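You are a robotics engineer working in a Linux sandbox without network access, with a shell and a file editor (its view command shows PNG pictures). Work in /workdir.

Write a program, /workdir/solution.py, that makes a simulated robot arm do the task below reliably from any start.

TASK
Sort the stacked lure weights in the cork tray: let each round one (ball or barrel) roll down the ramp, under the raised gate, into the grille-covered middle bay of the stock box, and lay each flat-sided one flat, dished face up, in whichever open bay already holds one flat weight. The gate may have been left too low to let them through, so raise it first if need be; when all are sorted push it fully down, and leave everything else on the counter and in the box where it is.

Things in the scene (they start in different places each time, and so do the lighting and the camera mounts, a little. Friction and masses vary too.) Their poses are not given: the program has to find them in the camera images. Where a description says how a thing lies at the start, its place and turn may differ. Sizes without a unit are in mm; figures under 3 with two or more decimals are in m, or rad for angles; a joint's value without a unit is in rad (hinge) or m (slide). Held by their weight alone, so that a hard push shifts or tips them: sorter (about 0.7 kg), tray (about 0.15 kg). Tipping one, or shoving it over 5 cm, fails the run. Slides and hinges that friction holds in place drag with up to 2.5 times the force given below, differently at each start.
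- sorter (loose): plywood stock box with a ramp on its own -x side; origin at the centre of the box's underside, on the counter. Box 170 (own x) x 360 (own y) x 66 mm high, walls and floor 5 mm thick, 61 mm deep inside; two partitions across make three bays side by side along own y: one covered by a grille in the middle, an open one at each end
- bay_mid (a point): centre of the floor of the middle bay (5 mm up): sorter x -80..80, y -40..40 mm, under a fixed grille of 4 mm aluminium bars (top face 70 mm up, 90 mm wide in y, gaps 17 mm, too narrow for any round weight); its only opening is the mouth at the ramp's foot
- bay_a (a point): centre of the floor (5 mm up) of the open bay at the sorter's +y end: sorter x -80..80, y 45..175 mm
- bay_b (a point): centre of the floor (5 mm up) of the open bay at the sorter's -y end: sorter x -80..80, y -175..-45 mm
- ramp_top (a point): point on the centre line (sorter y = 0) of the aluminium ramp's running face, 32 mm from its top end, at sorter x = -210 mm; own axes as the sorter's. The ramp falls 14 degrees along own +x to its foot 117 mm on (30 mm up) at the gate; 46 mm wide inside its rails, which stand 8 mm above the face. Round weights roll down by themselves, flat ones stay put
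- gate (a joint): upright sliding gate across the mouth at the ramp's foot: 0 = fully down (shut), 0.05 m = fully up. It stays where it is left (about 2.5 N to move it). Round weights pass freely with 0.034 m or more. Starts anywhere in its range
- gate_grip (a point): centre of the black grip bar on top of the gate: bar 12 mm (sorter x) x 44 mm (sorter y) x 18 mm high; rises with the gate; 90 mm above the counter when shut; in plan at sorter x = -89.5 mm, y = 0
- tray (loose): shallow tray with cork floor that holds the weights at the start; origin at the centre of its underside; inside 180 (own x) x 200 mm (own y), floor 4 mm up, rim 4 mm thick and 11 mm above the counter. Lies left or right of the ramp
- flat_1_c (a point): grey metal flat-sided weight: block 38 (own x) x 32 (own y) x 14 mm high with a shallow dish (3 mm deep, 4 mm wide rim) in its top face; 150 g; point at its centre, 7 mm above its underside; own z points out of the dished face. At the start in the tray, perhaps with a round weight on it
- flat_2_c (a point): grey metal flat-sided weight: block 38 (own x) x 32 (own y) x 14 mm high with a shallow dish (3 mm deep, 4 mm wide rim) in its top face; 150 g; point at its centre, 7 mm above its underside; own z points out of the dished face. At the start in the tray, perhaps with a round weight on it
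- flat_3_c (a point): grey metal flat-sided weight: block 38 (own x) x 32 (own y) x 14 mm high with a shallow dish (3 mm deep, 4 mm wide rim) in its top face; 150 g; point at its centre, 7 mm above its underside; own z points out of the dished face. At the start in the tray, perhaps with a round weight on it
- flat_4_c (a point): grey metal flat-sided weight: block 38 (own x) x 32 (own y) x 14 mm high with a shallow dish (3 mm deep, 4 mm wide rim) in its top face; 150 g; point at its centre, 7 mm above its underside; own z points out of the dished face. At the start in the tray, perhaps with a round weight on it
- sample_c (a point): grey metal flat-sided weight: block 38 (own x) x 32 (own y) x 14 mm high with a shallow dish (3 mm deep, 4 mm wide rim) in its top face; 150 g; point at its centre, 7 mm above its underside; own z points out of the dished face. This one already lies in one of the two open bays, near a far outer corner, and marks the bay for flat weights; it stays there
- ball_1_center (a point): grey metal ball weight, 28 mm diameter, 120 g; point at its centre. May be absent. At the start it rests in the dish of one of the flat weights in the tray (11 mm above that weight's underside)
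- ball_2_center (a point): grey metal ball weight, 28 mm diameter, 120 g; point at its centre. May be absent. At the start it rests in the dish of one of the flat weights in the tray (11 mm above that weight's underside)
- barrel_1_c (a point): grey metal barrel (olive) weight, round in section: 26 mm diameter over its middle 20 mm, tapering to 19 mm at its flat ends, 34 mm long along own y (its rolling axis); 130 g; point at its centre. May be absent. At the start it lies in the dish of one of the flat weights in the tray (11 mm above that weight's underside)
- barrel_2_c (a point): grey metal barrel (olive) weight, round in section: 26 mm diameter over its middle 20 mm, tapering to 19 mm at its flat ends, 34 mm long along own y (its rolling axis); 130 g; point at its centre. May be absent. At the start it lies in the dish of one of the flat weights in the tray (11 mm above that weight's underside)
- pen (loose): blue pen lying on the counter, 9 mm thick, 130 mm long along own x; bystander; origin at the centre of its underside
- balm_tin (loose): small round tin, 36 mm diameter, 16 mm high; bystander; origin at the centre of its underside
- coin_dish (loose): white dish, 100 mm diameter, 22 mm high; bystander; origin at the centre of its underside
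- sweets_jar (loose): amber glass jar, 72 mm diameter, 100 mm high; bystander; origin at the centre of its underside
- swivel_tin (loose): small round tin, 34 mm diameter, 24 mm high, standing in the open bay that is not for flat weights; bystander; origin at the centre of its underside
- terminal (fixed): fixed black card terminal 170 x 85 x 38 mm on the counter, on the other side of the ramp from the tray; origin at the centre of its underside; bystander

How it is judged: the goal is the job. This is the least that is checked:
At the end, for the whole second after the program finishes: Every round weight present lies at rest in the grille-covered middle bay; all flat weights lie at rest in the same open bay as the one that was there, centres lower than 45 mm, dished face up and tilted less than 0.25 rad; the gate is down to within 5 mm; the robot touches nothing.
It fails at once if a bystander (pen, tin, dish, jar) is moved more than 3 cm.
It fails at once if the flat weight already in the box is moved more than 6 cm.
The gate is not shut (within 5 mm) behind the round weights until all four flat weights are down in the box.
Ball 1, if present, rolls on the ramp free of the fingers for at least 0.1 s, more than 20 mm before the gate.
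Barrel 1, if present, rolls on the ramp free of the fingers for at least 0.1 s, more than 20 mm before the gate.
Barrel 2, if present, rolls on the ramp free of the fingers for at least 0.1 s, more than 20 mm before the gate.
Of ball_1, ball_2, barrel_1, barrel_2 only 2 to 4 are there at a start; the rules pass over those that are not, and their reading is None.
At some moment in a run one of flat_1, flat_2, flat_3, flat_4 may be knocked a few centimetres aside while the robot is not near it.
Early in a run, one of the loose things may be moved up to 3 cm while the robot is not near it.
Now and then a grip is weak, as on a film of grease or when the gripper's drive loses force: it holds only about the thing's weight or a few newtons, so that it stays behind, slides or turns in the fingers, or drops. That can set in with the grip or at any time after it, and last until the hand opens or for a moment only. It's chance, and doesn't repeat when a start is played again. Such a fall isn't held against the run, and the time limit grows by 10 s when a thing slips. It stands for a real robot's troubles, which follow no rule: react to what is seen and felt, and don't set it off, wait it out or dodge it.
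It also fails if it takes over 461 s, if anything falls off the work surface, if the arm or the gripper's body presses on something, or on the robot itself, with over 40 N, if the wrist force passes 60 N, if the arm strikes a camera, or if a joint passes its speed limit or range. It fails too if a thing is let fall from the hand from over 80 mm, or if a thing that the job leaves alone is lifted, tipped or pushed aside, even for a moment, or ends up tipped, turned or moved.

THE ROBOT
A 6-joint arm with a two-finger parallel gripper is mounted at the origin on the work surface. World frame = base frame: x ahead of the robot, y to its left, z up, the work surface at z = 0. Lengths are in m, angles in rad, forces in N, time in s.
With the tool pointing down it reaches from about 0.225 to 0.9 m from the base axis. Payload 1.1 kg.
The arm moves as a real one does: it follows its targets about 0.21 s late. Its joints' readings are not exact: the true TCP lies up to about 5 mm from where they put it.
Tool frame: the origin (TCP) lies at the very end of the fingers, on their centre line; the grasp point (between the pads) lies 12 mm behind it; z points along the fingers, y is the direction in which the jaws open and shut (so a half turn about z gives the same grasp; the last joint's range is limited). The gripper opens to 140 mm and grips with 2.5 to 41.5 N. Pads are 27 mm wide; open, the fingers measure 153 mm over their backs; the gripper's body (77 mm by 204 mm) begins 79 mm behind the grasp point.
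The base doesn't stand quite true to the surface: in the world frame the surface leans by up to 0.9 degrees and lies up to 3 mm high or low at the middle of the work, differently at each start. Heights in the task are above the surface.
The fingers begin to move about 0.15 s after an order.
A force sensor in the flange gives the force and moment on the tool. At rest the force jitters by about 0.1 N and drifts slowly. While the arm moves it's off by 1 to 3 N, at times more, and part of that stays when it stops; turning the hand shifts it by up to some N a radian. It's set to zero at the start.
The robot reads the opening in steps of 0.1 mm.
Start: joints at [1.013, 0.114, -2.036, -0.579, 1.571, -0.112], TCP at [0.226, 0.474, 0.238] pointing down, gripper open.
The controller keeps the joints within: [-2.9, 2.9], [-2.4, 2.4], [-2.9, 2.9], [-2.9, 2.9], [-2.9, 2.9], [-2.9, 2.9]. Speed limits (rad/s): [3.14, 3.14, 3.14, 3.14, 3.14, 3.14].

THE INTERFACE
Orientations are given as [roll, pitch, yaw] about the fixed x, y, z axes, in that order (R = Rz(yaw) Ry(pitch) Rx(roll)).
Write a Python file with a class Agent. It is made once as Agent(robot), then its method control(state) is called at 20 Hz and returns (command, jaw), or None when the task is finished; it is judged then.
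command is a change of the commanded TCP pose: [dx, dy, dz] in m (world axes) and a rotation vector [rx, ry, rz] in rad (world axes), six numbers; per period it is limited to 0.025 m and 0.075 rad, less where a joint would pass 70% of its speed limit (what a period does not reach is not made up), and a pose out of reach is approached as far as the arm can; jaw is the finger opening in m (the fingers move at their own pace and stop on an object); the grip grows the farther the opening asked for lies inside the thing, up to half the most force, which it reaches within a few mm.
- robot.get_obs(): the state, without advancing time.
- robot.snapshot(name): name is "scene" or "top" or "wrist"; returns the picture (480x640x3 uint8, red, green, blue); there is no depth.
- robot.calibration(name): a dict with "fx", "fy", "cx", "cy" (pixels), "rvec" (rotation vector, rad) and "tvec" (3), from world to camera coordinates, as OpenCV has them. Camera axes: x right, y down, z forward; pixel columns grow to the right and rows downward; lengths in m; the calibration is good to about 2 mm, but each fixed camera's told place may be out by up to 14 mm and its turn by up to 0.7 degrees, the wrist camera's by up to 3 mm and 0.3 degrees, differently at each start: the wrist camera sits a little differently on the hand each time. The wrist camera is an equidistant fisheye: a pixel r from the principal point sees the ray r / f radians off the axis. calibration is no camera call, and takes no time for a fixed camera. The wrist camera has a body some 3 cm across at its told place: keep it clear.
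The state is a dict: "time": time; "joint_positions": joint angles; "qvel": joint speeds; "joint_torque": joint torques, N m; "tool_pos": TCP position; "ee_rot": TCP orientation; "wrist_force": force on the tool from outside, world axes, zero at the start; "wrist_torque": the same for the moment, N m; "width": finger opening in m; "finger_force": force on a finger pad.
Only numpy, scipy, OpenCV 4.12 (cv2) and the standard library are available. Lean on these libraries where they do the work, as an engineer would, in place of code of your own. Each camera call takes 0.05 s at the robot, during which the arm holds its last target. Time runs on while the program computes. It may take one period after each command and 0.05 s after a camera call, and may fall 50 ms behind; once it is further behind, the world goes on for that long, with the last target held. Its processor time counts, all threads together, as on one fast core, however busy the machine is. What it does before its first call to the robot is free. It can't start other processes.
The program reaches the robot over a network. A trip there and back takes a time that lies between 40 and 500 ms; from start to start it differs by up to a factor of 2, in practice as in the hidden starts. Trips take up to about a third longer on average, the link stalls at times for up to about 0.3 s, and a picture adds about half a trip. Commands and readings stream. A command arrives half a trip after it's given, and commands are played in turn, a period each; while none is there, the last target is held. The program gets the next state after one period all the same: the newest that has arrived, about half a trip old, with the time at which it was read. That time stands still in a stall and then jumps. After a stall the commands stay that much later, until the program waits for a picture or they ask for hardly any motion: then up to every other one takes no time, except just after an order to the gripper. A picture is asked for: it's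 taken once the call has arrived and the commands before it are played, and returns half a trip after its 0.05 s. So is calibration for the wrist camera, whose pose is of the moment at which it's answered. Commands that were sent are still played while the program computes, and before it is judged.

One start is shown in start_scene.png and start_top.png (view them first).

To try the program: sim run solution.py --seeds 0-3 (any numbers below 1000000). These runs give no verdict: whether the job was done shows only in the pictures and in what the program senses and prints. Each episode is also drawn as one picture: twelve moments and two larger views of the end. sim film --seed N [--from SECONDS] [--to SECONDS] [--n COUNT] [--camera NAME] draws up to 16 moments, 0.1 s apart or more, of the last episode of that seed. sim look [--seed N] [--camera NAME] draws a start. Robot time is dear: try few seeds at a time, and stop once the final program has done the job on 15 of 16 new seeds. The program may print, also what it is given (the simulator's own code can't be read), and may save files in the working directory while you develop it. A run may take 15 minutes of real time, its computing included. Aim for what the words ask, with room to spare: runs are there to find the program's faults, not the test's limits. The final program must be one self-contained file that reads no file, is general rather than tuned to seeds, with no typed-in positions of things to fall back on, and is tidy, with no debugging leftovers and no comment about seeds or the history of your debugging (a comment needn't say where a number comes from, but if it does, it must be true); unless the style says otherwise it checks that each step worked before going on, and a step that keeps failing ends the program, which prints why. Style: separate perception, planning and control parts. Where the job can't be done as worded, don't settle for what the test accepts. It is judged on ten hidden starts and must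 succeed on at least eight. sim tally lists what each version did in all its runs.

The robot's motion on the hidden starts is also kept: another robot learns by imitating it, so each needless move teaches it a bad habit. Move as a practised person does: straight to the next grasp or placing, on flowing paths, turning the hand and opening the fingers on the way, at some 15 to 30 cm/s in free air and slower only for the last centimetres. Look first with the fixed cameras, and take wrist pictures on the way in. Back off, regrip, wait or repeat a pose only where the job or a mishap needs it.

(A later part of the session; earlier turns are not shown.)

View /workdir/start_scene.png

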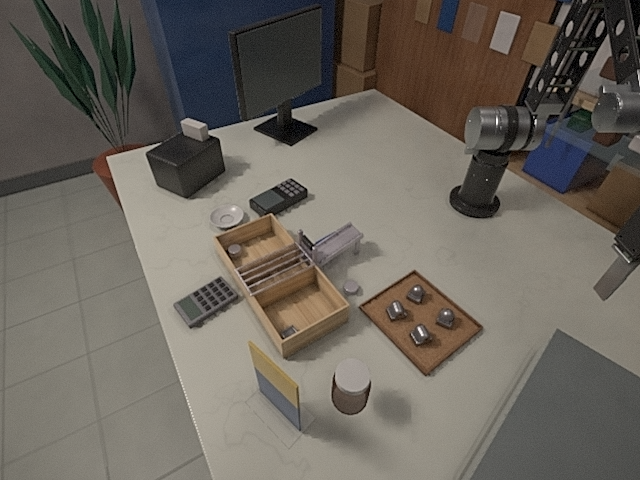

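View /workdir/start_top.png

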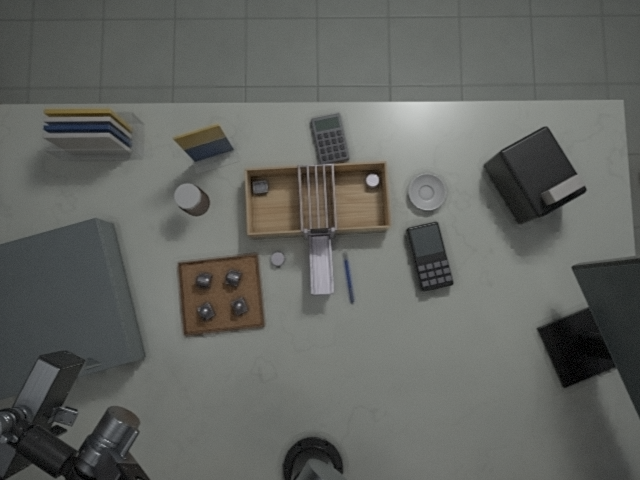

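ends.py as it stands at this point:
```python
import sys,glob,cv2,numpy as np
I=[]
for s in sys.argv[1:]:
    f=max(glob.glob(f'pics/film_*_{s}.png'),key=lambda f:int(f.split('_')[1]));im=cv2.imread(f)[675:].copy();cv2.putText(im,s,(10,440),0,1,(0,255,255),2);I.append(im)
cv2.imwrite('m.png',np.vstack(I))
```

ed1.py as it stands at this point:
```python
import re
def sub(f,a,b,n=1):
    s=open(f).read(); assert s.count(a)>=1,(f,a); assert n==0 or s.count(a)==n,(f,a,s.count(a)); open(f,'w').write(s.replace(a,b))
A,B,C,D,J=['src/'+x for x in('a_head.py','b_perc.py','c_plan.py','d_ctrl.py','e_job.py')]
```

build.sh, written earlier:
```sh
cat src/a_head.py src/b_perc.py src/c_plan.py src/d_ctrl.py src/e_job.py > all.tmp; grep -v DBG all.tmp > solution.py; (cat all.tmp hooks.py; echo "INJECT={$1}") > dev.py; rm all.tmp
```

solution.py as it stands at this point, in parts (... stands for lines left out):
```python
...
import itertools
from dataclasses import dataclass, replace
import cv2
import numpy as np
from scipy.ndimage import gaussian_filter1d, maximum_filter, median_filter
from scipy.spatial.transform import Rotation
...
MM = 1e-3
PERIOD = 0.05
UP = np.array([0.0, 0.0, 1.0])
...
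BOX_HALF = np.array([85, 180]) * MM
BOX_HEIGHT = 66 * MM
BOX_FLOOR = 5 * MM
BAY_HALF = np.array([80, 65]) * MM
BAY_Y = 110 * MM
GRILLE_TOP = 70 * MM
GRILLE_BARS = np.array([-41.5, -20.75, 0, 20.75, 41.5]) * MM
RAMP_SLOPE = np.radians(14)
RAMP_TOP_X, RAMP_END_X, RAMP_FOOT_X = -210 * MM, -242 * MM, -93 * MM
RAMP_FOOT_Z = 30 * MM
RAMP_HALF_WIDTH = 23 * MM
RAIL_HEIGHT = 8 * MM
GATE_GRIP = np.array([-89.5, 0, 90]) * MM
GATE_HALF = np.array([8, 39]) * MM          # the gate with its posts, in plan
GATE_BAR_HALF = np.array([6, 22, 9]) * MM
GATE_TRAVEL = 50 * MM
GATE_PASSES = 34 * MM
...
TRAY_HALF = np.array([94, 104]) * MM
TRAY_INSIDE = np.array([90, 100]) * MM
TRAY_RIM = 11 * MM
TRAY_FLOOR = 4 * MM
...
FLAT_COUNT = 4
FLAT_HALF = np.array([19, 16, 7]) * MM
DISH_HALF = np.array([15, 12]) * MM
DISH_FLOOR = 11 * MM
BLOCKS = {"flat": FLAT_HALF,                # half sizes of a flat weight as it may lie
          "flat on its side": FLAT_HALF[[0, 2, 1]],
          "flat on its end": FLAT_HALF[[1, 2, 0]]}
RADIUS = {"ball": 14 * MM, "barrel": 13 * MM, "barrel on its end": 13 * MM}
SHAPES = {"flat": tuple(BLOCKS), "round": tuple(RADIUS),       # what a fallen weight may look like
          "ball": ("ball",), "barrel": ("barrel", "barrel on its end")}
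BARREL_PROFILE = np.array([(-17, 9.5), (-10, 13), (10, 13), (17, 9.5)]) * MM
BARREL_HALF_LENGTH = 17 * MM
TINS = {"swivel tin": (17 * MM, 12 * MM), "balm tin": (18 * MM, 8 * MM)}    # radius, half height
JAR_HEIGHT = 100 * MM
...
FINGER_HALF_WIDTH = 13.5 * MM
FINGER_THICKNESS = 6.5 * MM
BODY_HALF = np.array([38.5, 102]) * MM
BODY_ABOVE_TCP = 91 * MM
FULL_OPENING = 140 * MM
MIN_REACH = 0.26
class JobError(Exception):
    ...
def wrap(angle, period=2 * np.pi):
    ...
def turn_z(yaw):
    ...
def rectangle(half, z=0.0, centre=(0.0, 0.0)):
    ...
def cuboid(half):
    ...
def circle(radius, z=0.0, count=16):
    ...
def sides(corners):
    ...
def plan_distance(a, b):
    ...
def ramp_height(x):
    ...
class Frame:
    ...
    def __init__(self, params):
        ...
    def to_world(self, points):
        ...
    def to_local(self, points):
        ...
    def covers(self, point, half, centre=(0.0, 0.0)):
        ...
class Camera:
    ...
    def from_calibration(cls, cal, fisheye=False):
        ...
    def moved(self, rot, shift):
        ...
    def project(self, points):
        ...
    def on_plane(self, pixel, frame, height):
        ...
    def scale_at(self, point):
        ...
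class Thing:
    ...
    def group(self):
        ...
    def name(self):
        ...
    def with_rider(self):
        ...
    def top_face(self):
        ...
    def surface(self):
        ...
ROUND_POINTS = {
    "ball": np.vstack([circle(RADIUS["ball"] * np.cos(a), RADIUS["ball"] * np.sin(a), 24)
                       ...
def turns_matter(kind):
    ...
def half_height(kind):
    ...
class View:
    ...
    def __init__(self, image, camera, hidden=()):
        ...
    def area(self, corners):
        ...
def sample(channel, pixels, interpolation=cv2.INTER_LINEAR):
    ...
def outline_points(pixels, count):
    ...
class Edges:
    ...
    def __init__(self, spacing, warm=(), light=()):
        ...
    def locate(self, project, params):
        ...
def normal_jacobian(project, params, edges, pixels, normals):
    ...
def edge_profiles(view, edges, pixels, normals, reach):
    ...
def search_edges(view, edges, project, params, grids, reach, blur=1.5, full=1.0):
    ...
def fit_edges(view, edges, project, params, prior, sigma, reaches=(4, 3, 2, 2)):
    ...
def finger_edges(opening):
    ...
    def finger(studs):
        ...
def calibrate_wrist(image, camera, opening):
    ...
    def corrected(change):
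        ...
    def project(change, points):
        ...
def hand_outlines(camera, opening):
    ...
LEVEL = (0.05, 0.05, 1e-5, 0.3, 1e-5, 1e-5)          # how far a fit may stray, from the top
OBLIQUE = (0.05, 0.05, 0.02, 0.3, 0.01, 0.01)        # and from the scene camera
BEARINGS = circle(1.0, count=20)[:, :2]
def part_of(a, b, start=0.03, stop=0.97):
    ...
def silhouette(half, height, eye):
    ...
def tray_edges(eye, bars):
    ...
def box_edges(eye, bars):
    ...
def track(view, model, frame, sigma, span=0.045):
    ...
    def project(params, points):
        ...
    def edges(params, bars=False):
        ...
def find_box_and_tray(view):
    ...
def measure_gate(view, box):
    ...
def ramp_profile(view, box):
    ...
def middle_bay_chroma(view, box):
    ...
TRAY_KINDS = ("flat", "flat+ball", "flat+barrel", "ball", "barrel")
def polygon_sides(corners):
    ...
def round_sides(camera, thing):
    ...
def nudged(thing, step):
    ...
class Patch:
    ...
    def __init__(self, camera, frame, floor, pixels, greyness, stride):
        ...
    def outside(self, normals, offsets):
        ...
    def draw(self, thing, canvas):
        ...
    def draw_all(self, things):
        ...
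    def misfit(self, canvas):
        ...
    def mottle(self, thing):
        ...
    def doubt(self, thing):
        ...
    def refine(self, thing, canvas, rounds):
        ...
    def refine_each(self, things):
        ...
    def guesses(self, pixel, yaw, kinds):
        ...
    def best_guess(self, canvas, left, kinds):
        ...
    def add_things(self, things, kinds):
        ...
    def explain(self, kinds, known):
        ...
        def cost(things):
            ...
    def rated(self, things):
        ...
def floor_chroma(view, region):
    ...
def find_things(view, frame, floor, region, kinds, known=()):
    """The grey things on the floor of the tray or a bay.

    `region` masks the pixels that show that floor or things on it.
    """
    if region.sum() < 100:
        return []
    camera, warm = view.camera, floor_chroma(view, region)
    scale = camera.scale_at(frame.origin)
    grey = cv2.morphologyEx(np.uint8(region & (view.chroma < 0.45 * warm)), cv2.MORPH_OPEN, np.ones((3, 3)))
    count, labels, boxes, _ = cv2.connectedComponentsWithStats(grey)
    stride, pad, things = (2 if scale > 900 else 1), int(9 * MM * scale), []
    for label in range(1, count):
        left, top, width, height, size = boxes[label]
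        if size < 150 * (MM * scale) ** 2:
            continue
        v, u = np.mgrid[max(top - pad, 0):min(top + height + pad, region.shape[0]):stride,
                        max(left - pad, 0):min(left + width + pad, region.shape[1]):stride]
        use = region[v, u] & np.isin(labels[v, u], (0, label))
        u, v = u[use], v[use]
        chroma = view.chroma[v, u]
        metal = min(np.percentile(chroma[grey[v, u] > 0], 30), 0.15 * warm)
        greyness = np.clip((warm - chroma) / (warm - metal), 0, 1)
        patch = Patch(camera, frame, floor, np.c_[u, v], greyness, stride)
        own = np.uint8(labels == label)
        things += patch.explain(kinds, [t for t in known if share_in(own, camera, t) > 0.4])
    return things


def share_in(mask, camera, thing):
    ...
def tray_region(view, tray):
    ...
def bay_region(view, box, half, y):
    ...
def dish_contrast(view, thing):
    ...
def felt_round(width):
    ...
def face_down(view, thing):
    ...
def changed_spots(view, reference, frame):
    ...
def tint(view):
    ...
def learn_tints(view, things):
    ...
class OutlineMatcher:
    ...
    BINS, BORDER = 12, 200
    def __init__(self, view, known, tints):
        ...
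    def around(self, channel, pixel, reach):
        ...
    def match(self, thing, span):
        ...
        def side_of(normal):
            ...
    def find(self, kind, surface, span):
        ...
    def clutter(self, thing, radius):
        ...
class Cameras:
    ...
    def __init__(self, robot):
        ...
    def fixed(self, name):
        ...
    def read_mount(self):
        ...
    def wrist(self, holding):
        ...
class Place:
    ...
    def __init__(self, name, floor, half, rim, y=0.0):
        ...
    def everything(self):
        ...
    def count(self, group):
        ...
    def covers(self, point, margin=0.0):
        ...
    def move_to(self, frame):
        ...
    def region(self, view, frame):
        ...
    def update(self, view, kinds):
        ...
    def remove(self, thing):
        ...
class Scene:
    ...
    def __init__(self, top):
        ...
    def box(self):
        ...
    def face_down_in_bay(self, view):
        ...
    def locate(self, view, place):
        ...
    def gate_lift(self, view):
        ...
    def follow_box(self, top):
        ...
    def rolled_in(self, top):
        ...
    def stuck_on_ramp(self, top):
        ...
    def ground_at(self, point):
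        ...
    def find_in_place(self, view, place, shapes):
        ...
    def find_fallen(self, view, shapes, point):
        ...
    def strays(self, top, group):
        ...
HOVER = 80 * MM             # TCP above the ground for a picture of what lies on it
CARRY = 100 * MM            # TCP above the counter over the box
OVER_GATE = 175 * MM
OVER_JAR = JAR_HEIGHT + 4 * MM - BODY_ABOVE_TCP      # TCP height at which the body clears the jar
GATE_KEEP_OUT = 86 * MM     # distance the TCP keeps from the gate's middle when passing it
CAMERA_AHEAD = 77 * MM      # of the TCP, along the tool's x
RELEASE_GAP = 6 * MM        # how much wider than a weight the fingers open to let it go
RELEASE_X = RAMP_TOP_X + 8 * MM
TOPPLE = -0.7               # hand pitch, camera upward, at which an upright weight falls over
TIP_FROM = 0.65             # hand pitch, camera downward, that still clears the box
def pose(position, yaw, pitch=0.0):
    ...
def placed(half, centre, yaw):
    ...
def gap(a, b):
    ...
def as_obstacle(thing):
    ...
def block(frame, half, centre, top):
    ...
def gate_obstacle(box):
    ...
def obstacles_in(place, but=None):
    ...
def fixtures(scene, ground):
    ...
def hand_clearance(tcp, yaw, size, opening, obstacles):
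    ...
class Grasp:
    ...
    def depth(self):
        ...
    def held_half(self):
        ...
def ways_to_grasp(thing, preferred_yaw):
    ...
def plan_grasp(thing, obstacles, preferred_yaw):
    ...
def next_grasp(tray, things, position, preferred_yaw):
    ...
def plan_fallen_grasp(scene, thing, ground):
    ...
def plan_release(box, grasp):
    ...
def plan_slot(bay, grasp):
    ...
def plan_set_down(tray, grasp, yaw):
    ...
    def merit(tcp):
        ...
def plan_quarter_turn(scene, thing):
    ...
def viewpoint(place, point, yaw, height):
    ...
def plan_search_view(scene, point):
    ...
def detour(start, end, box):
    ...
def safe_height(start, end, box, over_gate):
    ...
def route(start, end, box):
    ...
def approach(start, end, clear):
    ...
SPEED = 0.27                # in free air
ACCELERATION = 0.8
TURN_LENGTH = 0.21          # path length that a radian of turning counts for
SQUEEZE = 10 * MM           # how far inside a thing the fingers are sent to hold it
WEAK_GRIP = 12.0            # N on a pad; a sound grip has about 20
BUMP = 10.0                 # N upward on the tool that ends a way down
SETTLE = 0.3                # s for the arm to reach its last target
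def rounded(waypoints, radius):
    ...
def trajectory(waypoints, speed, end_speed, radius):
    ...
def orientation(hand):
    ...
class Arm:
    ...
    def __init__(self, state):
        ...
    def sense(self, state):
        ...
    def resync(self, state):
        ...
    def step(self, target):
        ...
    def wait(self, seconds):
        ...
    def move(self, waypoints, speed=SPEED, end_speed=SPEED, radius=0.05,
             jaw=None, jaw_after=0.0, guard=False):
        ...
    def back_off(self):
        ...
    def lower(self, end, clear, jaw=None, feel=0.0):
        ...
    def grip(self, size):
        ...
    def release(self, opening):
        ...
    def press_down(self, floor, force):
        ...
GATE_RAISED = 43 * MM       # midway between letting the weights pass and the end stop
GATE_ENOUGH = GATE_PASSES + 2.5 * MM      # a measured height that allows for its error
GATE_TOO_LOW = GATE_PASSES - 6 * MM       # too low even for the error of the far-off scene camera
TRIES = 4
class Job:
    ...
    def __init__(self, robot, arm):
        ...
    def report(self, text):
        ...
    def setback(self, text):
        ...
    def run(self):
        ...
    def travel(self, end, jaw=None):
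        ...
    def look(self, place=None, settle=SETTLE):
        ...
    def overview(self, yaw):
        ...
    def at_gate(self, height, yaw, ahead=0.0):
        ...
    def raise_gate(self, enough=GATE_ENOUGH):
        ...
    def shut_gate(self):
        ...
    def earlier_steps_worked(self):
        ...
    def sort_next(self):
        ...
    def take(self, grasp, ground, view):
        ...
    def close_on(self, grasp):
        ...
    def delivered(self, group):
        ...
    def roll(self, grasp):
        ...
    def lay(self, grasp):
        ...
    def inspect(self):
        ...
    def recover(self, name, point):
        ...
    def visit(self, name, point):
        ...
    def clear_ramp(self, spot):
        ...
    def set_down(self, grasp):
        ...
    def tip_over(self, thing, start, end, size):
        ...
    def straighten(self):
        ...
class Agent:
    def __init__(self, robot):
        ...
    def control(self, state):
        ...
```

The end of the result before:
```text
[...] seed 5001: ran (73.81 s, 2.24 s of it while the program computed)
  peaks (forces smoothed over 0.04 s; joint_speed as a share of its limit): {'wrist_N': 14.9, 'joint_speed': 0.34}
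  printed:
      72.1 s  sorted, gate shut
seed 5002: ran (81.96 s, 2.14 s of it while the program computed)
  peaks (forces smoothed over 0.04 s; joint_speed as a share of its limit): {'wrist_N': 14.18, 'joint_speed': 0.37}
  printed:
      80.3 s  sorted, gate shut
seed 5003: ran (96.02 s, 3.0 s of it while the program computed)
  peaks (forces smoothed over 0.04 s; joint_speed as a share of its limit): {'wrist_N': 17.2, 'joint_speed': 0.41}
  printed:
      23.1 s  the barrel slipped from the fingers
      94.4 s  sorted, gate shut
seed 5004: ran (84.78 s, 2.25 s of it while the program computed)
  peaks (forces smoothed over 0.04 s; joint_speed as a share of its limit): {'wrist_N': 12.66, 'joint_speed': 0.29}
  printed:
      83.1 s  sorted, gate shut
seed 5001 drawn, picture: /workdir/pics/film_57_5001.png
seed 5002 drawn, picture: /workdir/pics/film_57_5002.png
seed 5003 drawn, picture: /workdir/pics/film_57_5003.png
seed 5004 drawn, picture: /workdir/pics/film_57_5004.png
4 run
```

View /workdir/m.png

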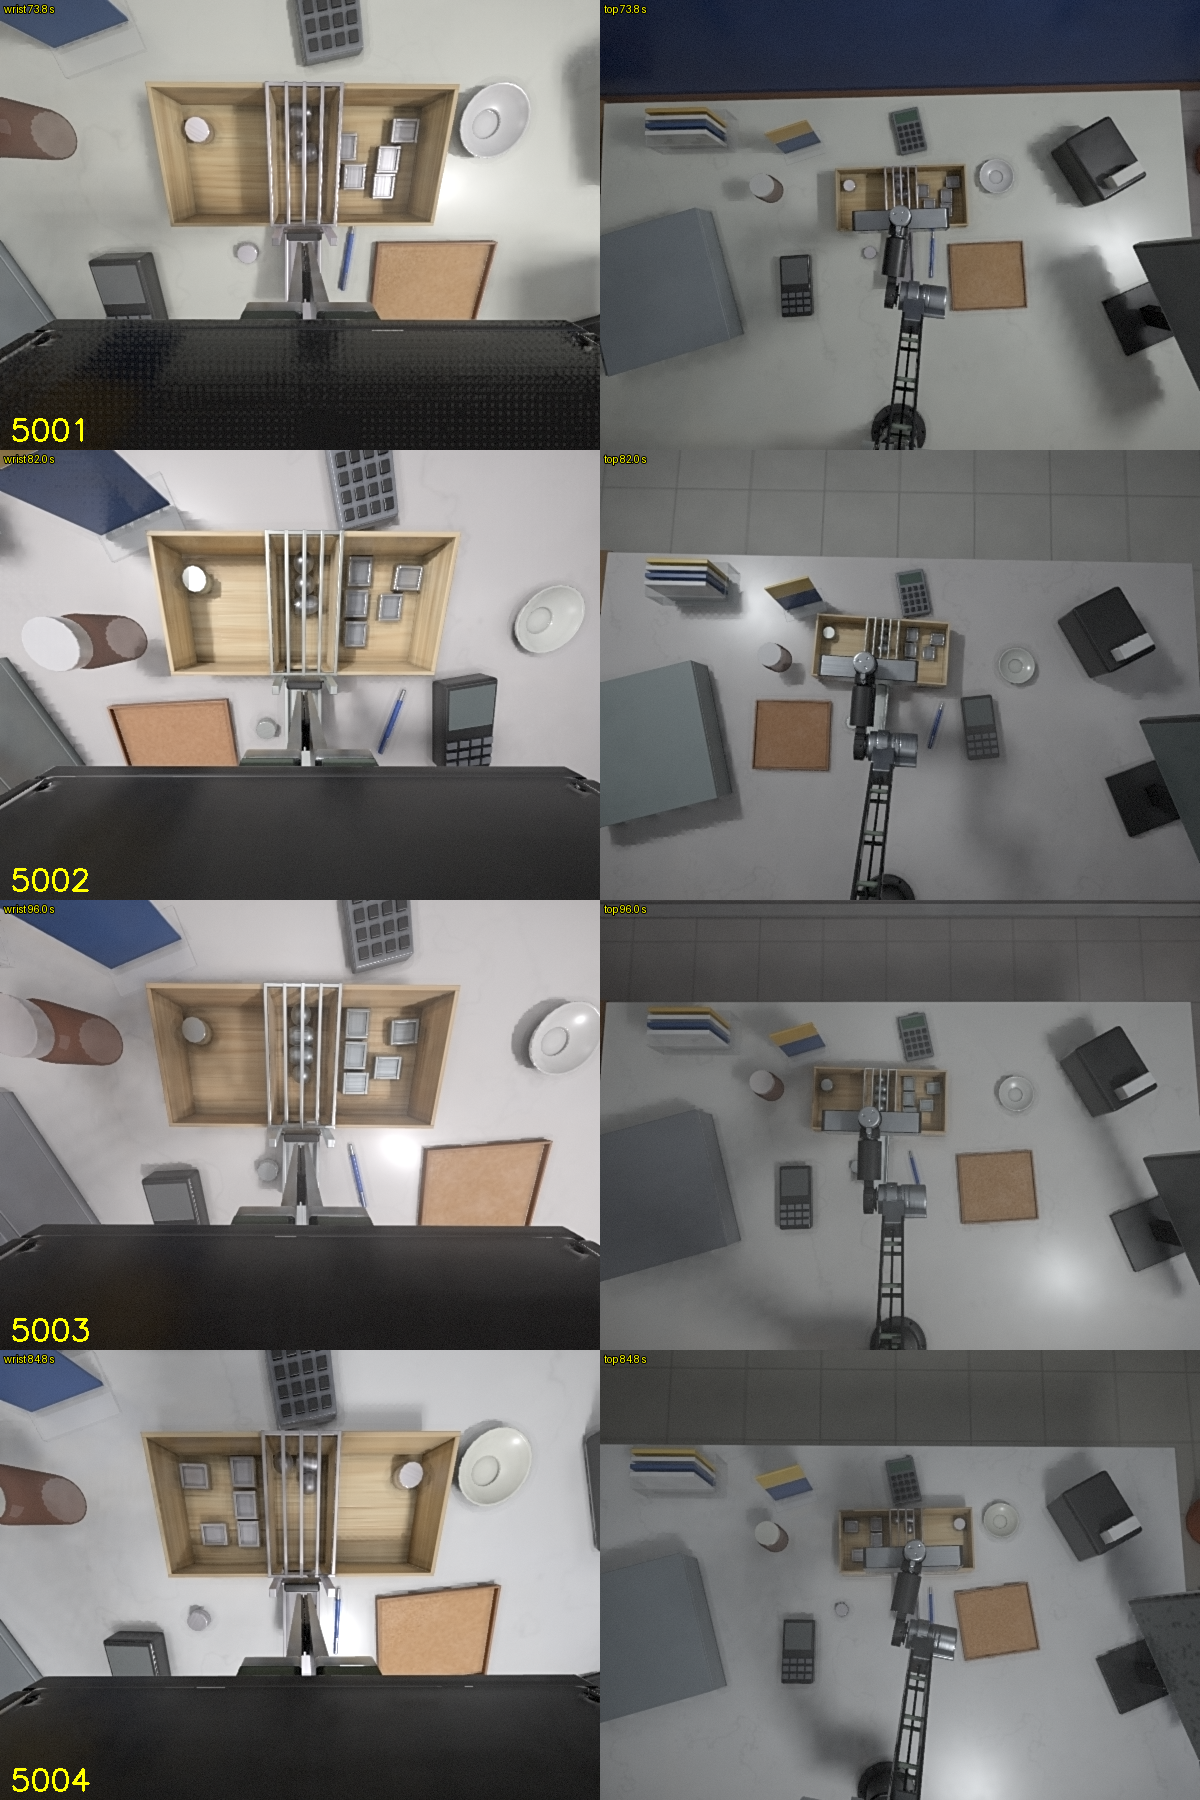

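```bash
cd /workdir && sim run solution.py --seeds 5005-5008 && python3 ends.py 5005 5006 5007 5008
```

View /workdir/m.png

```text
seed 5005: ran (68.05 s, 1.62 s of it while the program computed)
  peaks (forces smoothed over 0.04 s; joint_speed as a share of its limit): {'wrist_N': 12.58, 'joint_speed': 0.26}
  printed:
      66.3 s  sorted, gate shut
seed 5006: ran (80.93 s, 1.67 s of it while the program computed)
  peaks (forces smoothed over 0.04 s; joint_speed as a share of its limit): {'wrist_N': 14.82, 'joint_speed': 0.24}
  printed:
      79.2 s  sorted, gate shut
seed 5007: ran (90.29 s, 2.62 s of it while the program computed)
  peaks (forces smoothed over 0.04 s; joint_speed as a share of its limit): {'wrist_N': 13.46, 'joint_speed': 0.36}
  printed:
      65.7 s  the flat slipped from the fingers
      81.2 s  no round weight is to be seen outside the box; going on
      88.6 s  sorted, gate shut
seed 5008: ran (70.76 s, 2.02 s of it while the program computed)
  peaks (forces smoothed over 0.04 s; joint_speed as a share of its limit): {'wrist_N': 13.51, 'joint_speed': 0.41}
  printed:
      69.2 s  sorted, gate shut
seed 5005 drawn, picture: /workdir/pics/film_61_5005.png
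seed 5006 drawn, picture: /workdir/pics/film_61_5006.png
seed 5007 drawn, picture: /workdir/pics/film_61_5007.png
seed 5008 drawn, picture: /workdir/pics/film_61_5008.png
4 run
```

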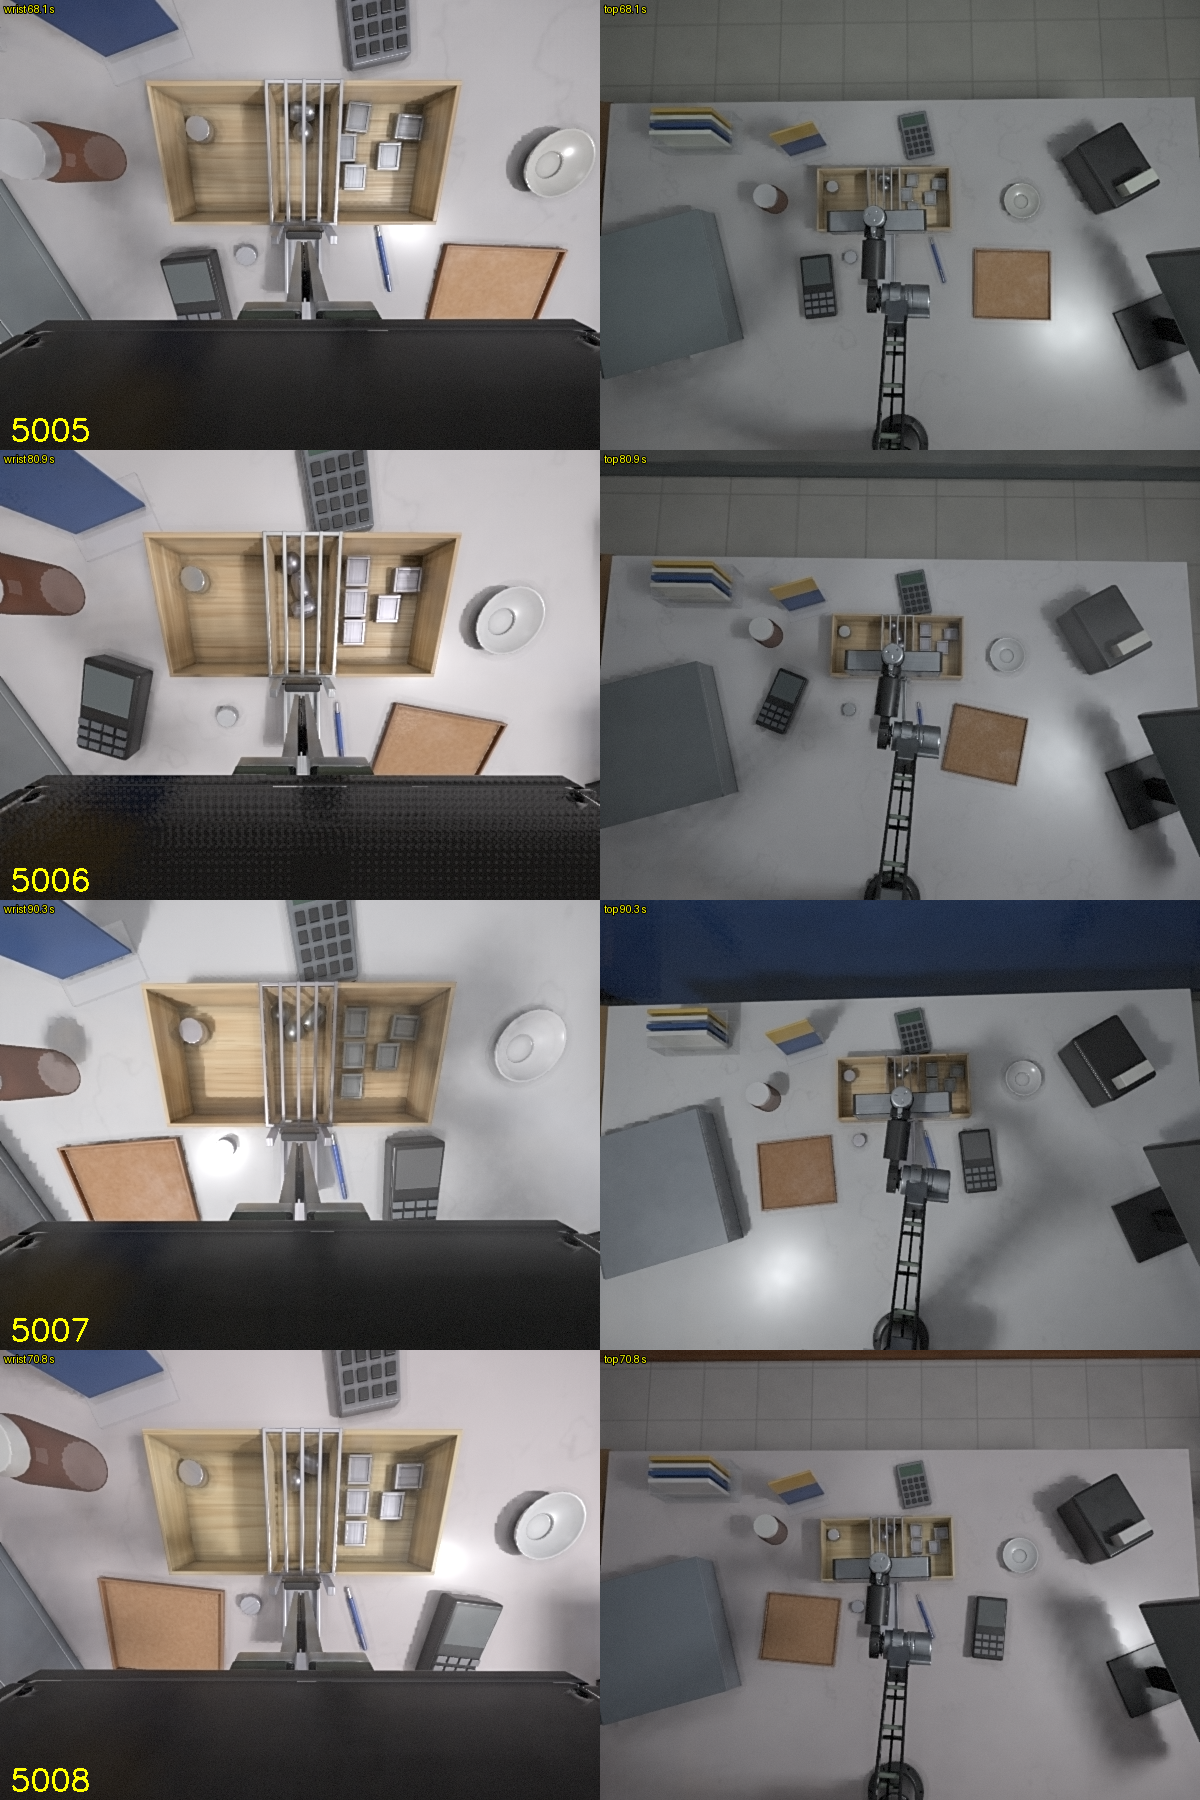

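```bash
cd /workdir && sim run dev.py --seeds 5007 | grep -v "DBG bay"
```

```text
seed 5007: ran (85.44 s, 2.35 s of it while the program computed)
  peaks (forces smoothed over 0.04 s; joint_speed as a share of its limit): {'wrist_N': 13.54, 'joint_speed': 0.36}
  printed:
    DBG gate 0.044
    data/r_0000302.pkl
       4.4 s  DBG tray flat+ball 487 331 m1 | flat 495 239 m0 | flat+ball 398 314 m1 | barrel 412 234 m7 | flat+barrel 405 230 m2
    DBG take barrel  clear 25.7 False
    DBG felt barrel 0.03384 ('barrel', 0.034)
      13.6 s  DBG tray flat+ball 486 332 m1 | flat 494 240 m0 | flat+ball 397 315 m1 | flat 404 231 m0
    DBG take ball  clear 60.0 False
    DBG felt ball 0.026928 ('ball', 0.028)
      23.4 s  DBG tray flat 495 240 m0 | flat+ball 487 331 m1 | flat 405 230 m0 | flat 398 314 m0
    DBG take ball  clear 1000.0 False
    DBG felt ball 0.026928 ('ball', 0.028)
      32.4 s  DBG tray flat 486 332 m0 | flat 494 240 m0 | flat 397 315 m0 | flat 405 231 m0
    DBG take flat dish 0.26 clear 21.8 False
      42.7 s  DBG tray flat 485 332 m0 | flat 494 240 m0 | flat 397 315 m0
    DBG take flat dish 0.37 clear 19.4 False
      52.7 s  DBG tray flat 486 331 m0 | flat 398 314 m0
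    DBG take flat dish 0.30 clear 18.4 False
      63.0 s  DBG tray flat 397 314 m0
    DBG take flat dish 0.29 clear 21.1 False
    DBG MATCH [(-0.52, 'barrel', 'tray', [519.0, 204.0, 14.0]), (-0.59, 'barrel on its end', 'tray', [511.0, 326.0, 17.0]), (-0.6, 'ball', 'tray', [379.0, 233.0, 15.0])] [-0.52]
    DBG strays []
      76.4 s  no round weight is to be seen outside the box; going on
      82.9 s  DBG push True 1.2
      83.8 s  sorted, gate shut
seed 5007 drawn, picture: /workdir/pics/film_62_5007.png
1 run
```

```bash
cd /workdir && cat > ed14.py <<'E'
from ed1 import *
sub(B,'''if share_in(own, camera, t) > 0.4])
    return things
''','''if share_in(own, camera, t) > 0.4])
    stacks = [t.centre for t in things if t.rider]       # nothing else can lie where a stack is
    return [t for t in things if t.rider or all(plan_distance(t.centre, s) > 22 * MM for s in stacks)]
''')
E
python3 ed14.py; sh build.sh; python3 -m pyflakes solution.py; python3 - <<'E'
exec(open('rp.py').read())
r=Run('data/r_0000302.pkl');sc=Scene(r.view(r.shots[0]));v=r.view(r.at(4.4));sc.locate(v,sc.tray);sc.tray.update(v,TRAY_KINDS)
for t in sc.tray.things+sc.tray.glimpsed: print(desc(t))
E
md5sum solution.py; sim run solution.py --seeds 6001-6004 && python3 ends.py 6001 6002 6003 6004
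```

View /workdir/m.png

```text
flat+ball [486.79 330.51   6.85] yaw 23.7 [ 0.32 -0.14 18.  ] mis 0 mot 0.00
flat [494.98 239.09   7.27] yaw 29.8  mis 0 mot 0.00
flat+ball [398.06 313.64   7.47] yaw 32.2 [-0.73 -0.17 18.  ] mis 0 mot 0.00
flat+barrel [405.32 230.07   7.88] yaw 27.4 [-0.28 -0.17 17.  ] mis 0 mot 0.00
2751a468fad0367f5b62a04e05b4a994  solution.py
seed 6001: ran (79.74 s, 2.11 s of it while the program computed)
  peaks (forces smoothed over 0.04 s; joint_speed as a share of its limit): {'wrist_N': 14.31, 'joint_speed': 0.26}
  printed:
      63.0 s  the flat slipped from the fingers
      78.1 s  sorted, gate shut
seed 6002: ran (82.12 s, 2.21 s of it while the program computed)
  peaks (forces smoothed over 0.04 s; joint_speed as a share of its limit): {'wrist_N': 14.1, 'joint_speed': 0.24}
  printed:
      80.5 s  sorted, gate shut
seed 6003: ran (69.67 s, 1.95 s of it while the program computed)
  peaks (forces smoothed over 0.04 s; joint_speed as a share of its limit): {'wrist_N': 12.05, 'joint_speed': 0.38}
  printed:
      68.1 s  sorted, gate shut
seed 6004: ran (79.6 s, 2.05 s of it while the program computed)
  peaks (forces smoothed over 0.04 s; joint_speed as a share of its limit): {'wrist_N': 11.53, 'joint_speed': 0.36}
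  printed:
      78.0 s  sorted, gate shut
seed 6001 drawn, picture: /workdir/pics/film_66_6001.png
seed 6002 drawn, picture: /workdir/pics/film_66_6002.png
seed 6003 drawn, picture: /workdir/pics/film_66_6003.png
seed 6004 drawn, picture: /workdir/pics/film_66_6004.png
4 run
```

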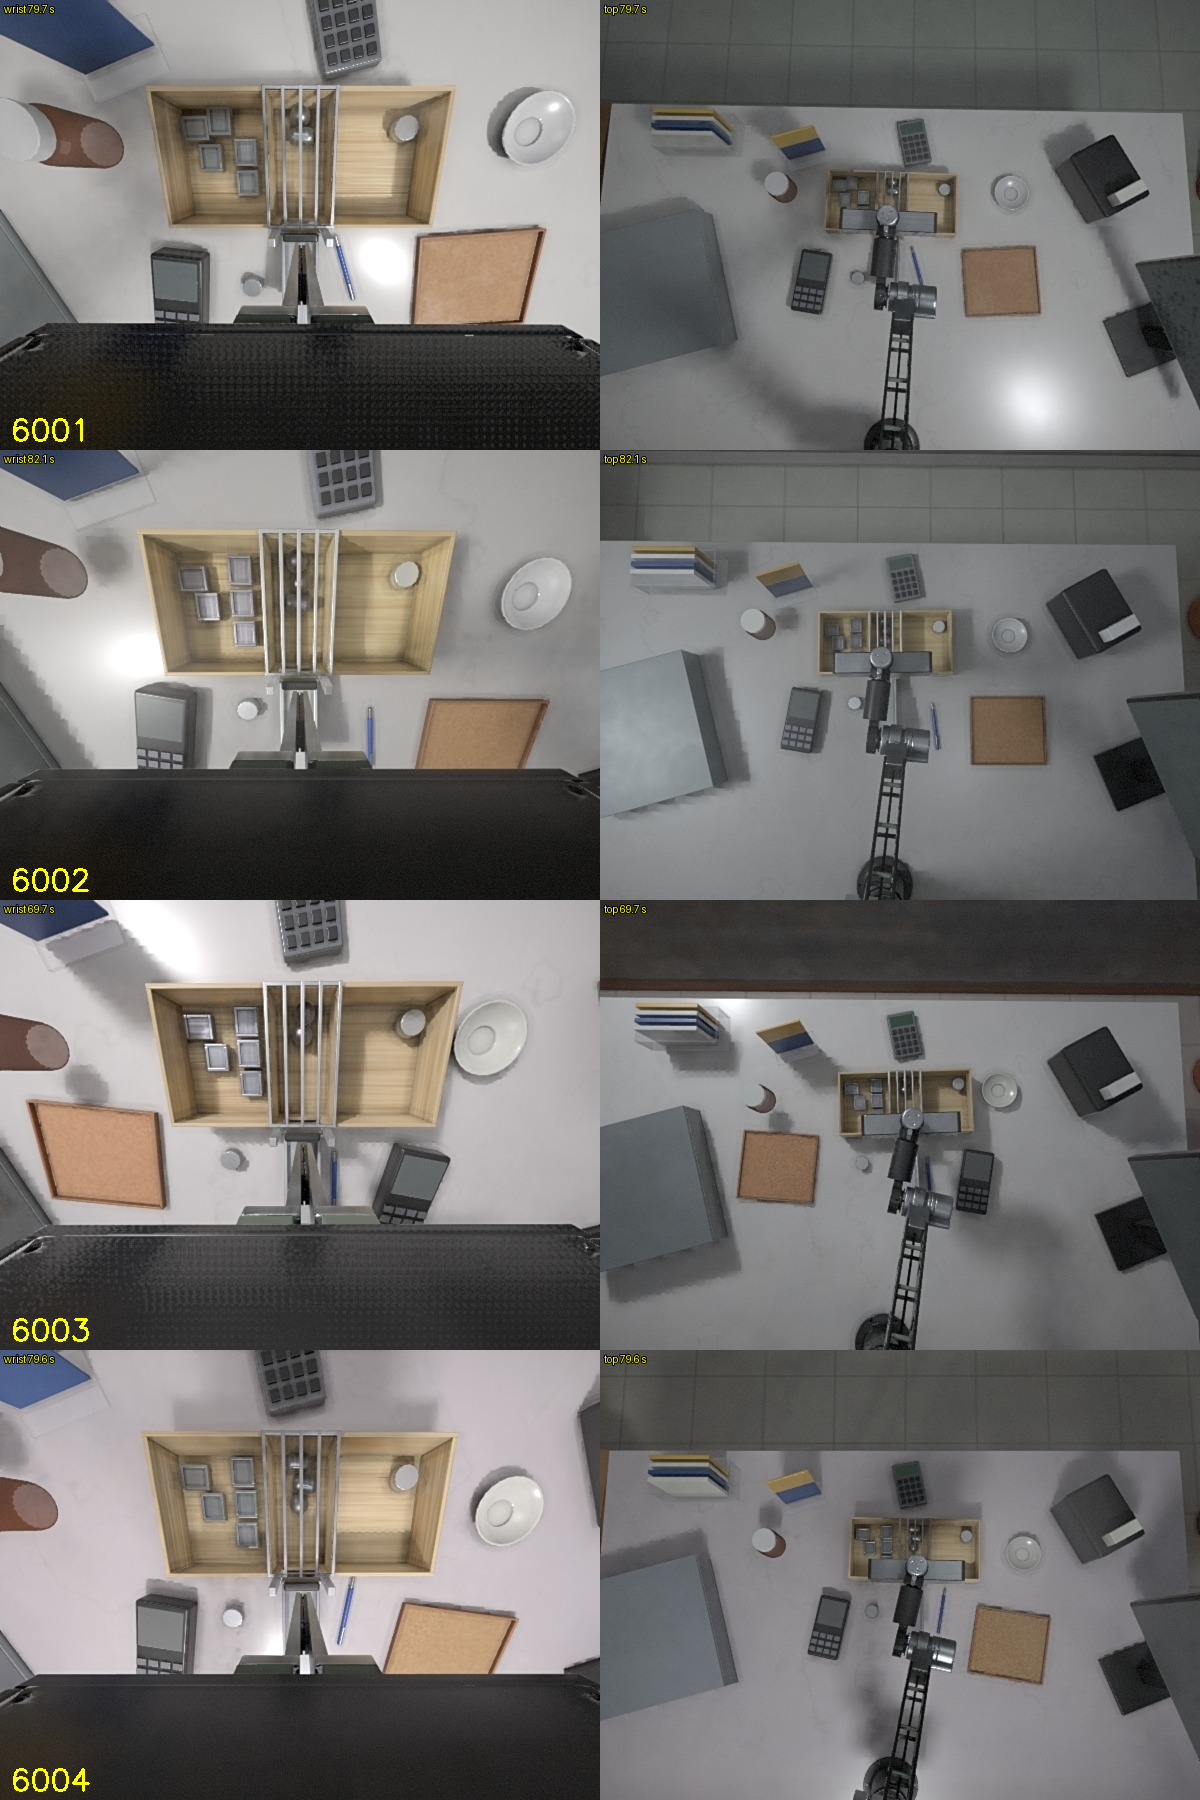

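```bash
cd /workdir && sim film --seed 6001 --from 36 --to 66 --n 16 --camera top | tee f.txt; python3 - <<'E'
import cv2
f=open('/workdir/f.txt').read().split()[-1];im=cv2.imread(f);print(im.shape)
import numpy as np
T=[cv2.resize(im[r*225+70:r*225+170,c*300+90:c*300+230],None,fx=3,fy=3,interpolation=cv2.INTER_CUBIC) for r in range(4) for c in range(4)]
cv2.imwrite('/workdir/m2.png',np.vstack([np.hstack(T[k:k+4]) for k in range(0,16,4)]))
E
sim run solution.py --seeds 6005-6008 && python3 ends.py 6005 6006 6007 6008
```

View /workdir/m2.png

View /workdir/m.png

```text
picture: /workdir/pics/part_4_6001.png
(900, 1200, 3)
seed 6005: ran (87.08 s, 2.23 s of it while the program computed)
  peaks (forces smoothed over 0.04 s; joint_speed as a share of its limit): {'wrist_N': 12.78, 'joint_speed': 0.24}
  printed:
      70.3 s  the flat slipped from the fingers
      85.5 s  sorted, gate shut
seed 6006: ran (70.63 s, 1.61 s of it while the program computed)
  peaks (forces smoothed over 0.04 s; joint_speed as a share of its limit): {'wrist_N': 14.3, 'joint_speed': 0.43}
  printed:
      69.0 s  sorted, gate shut
seed 6007: ran (3.72 s, 0.42 s of it while the program computed)
  peaks (forces smoothed over 0.04 s; joint_speed as a share of its limit): {'wrist_N': 0.02, 'joint_speed': 0.0}
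  printed:
    Stopped: cannot tell which bay holds the flat weight
seed 6008: ran (80.5 s, 2.11 s of it while the program computed)
  peaks (forces smoothed over 0.04 s; joint_speed as a share of its limit): {'wrist_N': 17.73, 'joint_speed': 0.24}
  printed:
      78.8 s  sorted, gate shut
seed 6005 drawn, picture: /workdir/pics/film_70_6005.png
seed 6006 drawn, picture: /workdir/pics/film_70_6006.png
seed 6008 drawn, picture: /workdir/pics/film_70_6008.png
4 run
Traceback (most recent call last):
  File "/workdir/ends.py", line 4, in <module>
    f=max(glob.glob(f'pics/film_*_{s}.png'),key=lambda f:int(f.split('_')[1]));im=cv2.imread(f)[675:].copy();cv2.putText(im,s,(10,440),0,1,(0,255,255),2);I.append(im)
ValueError: max() iterable argument is empty
```

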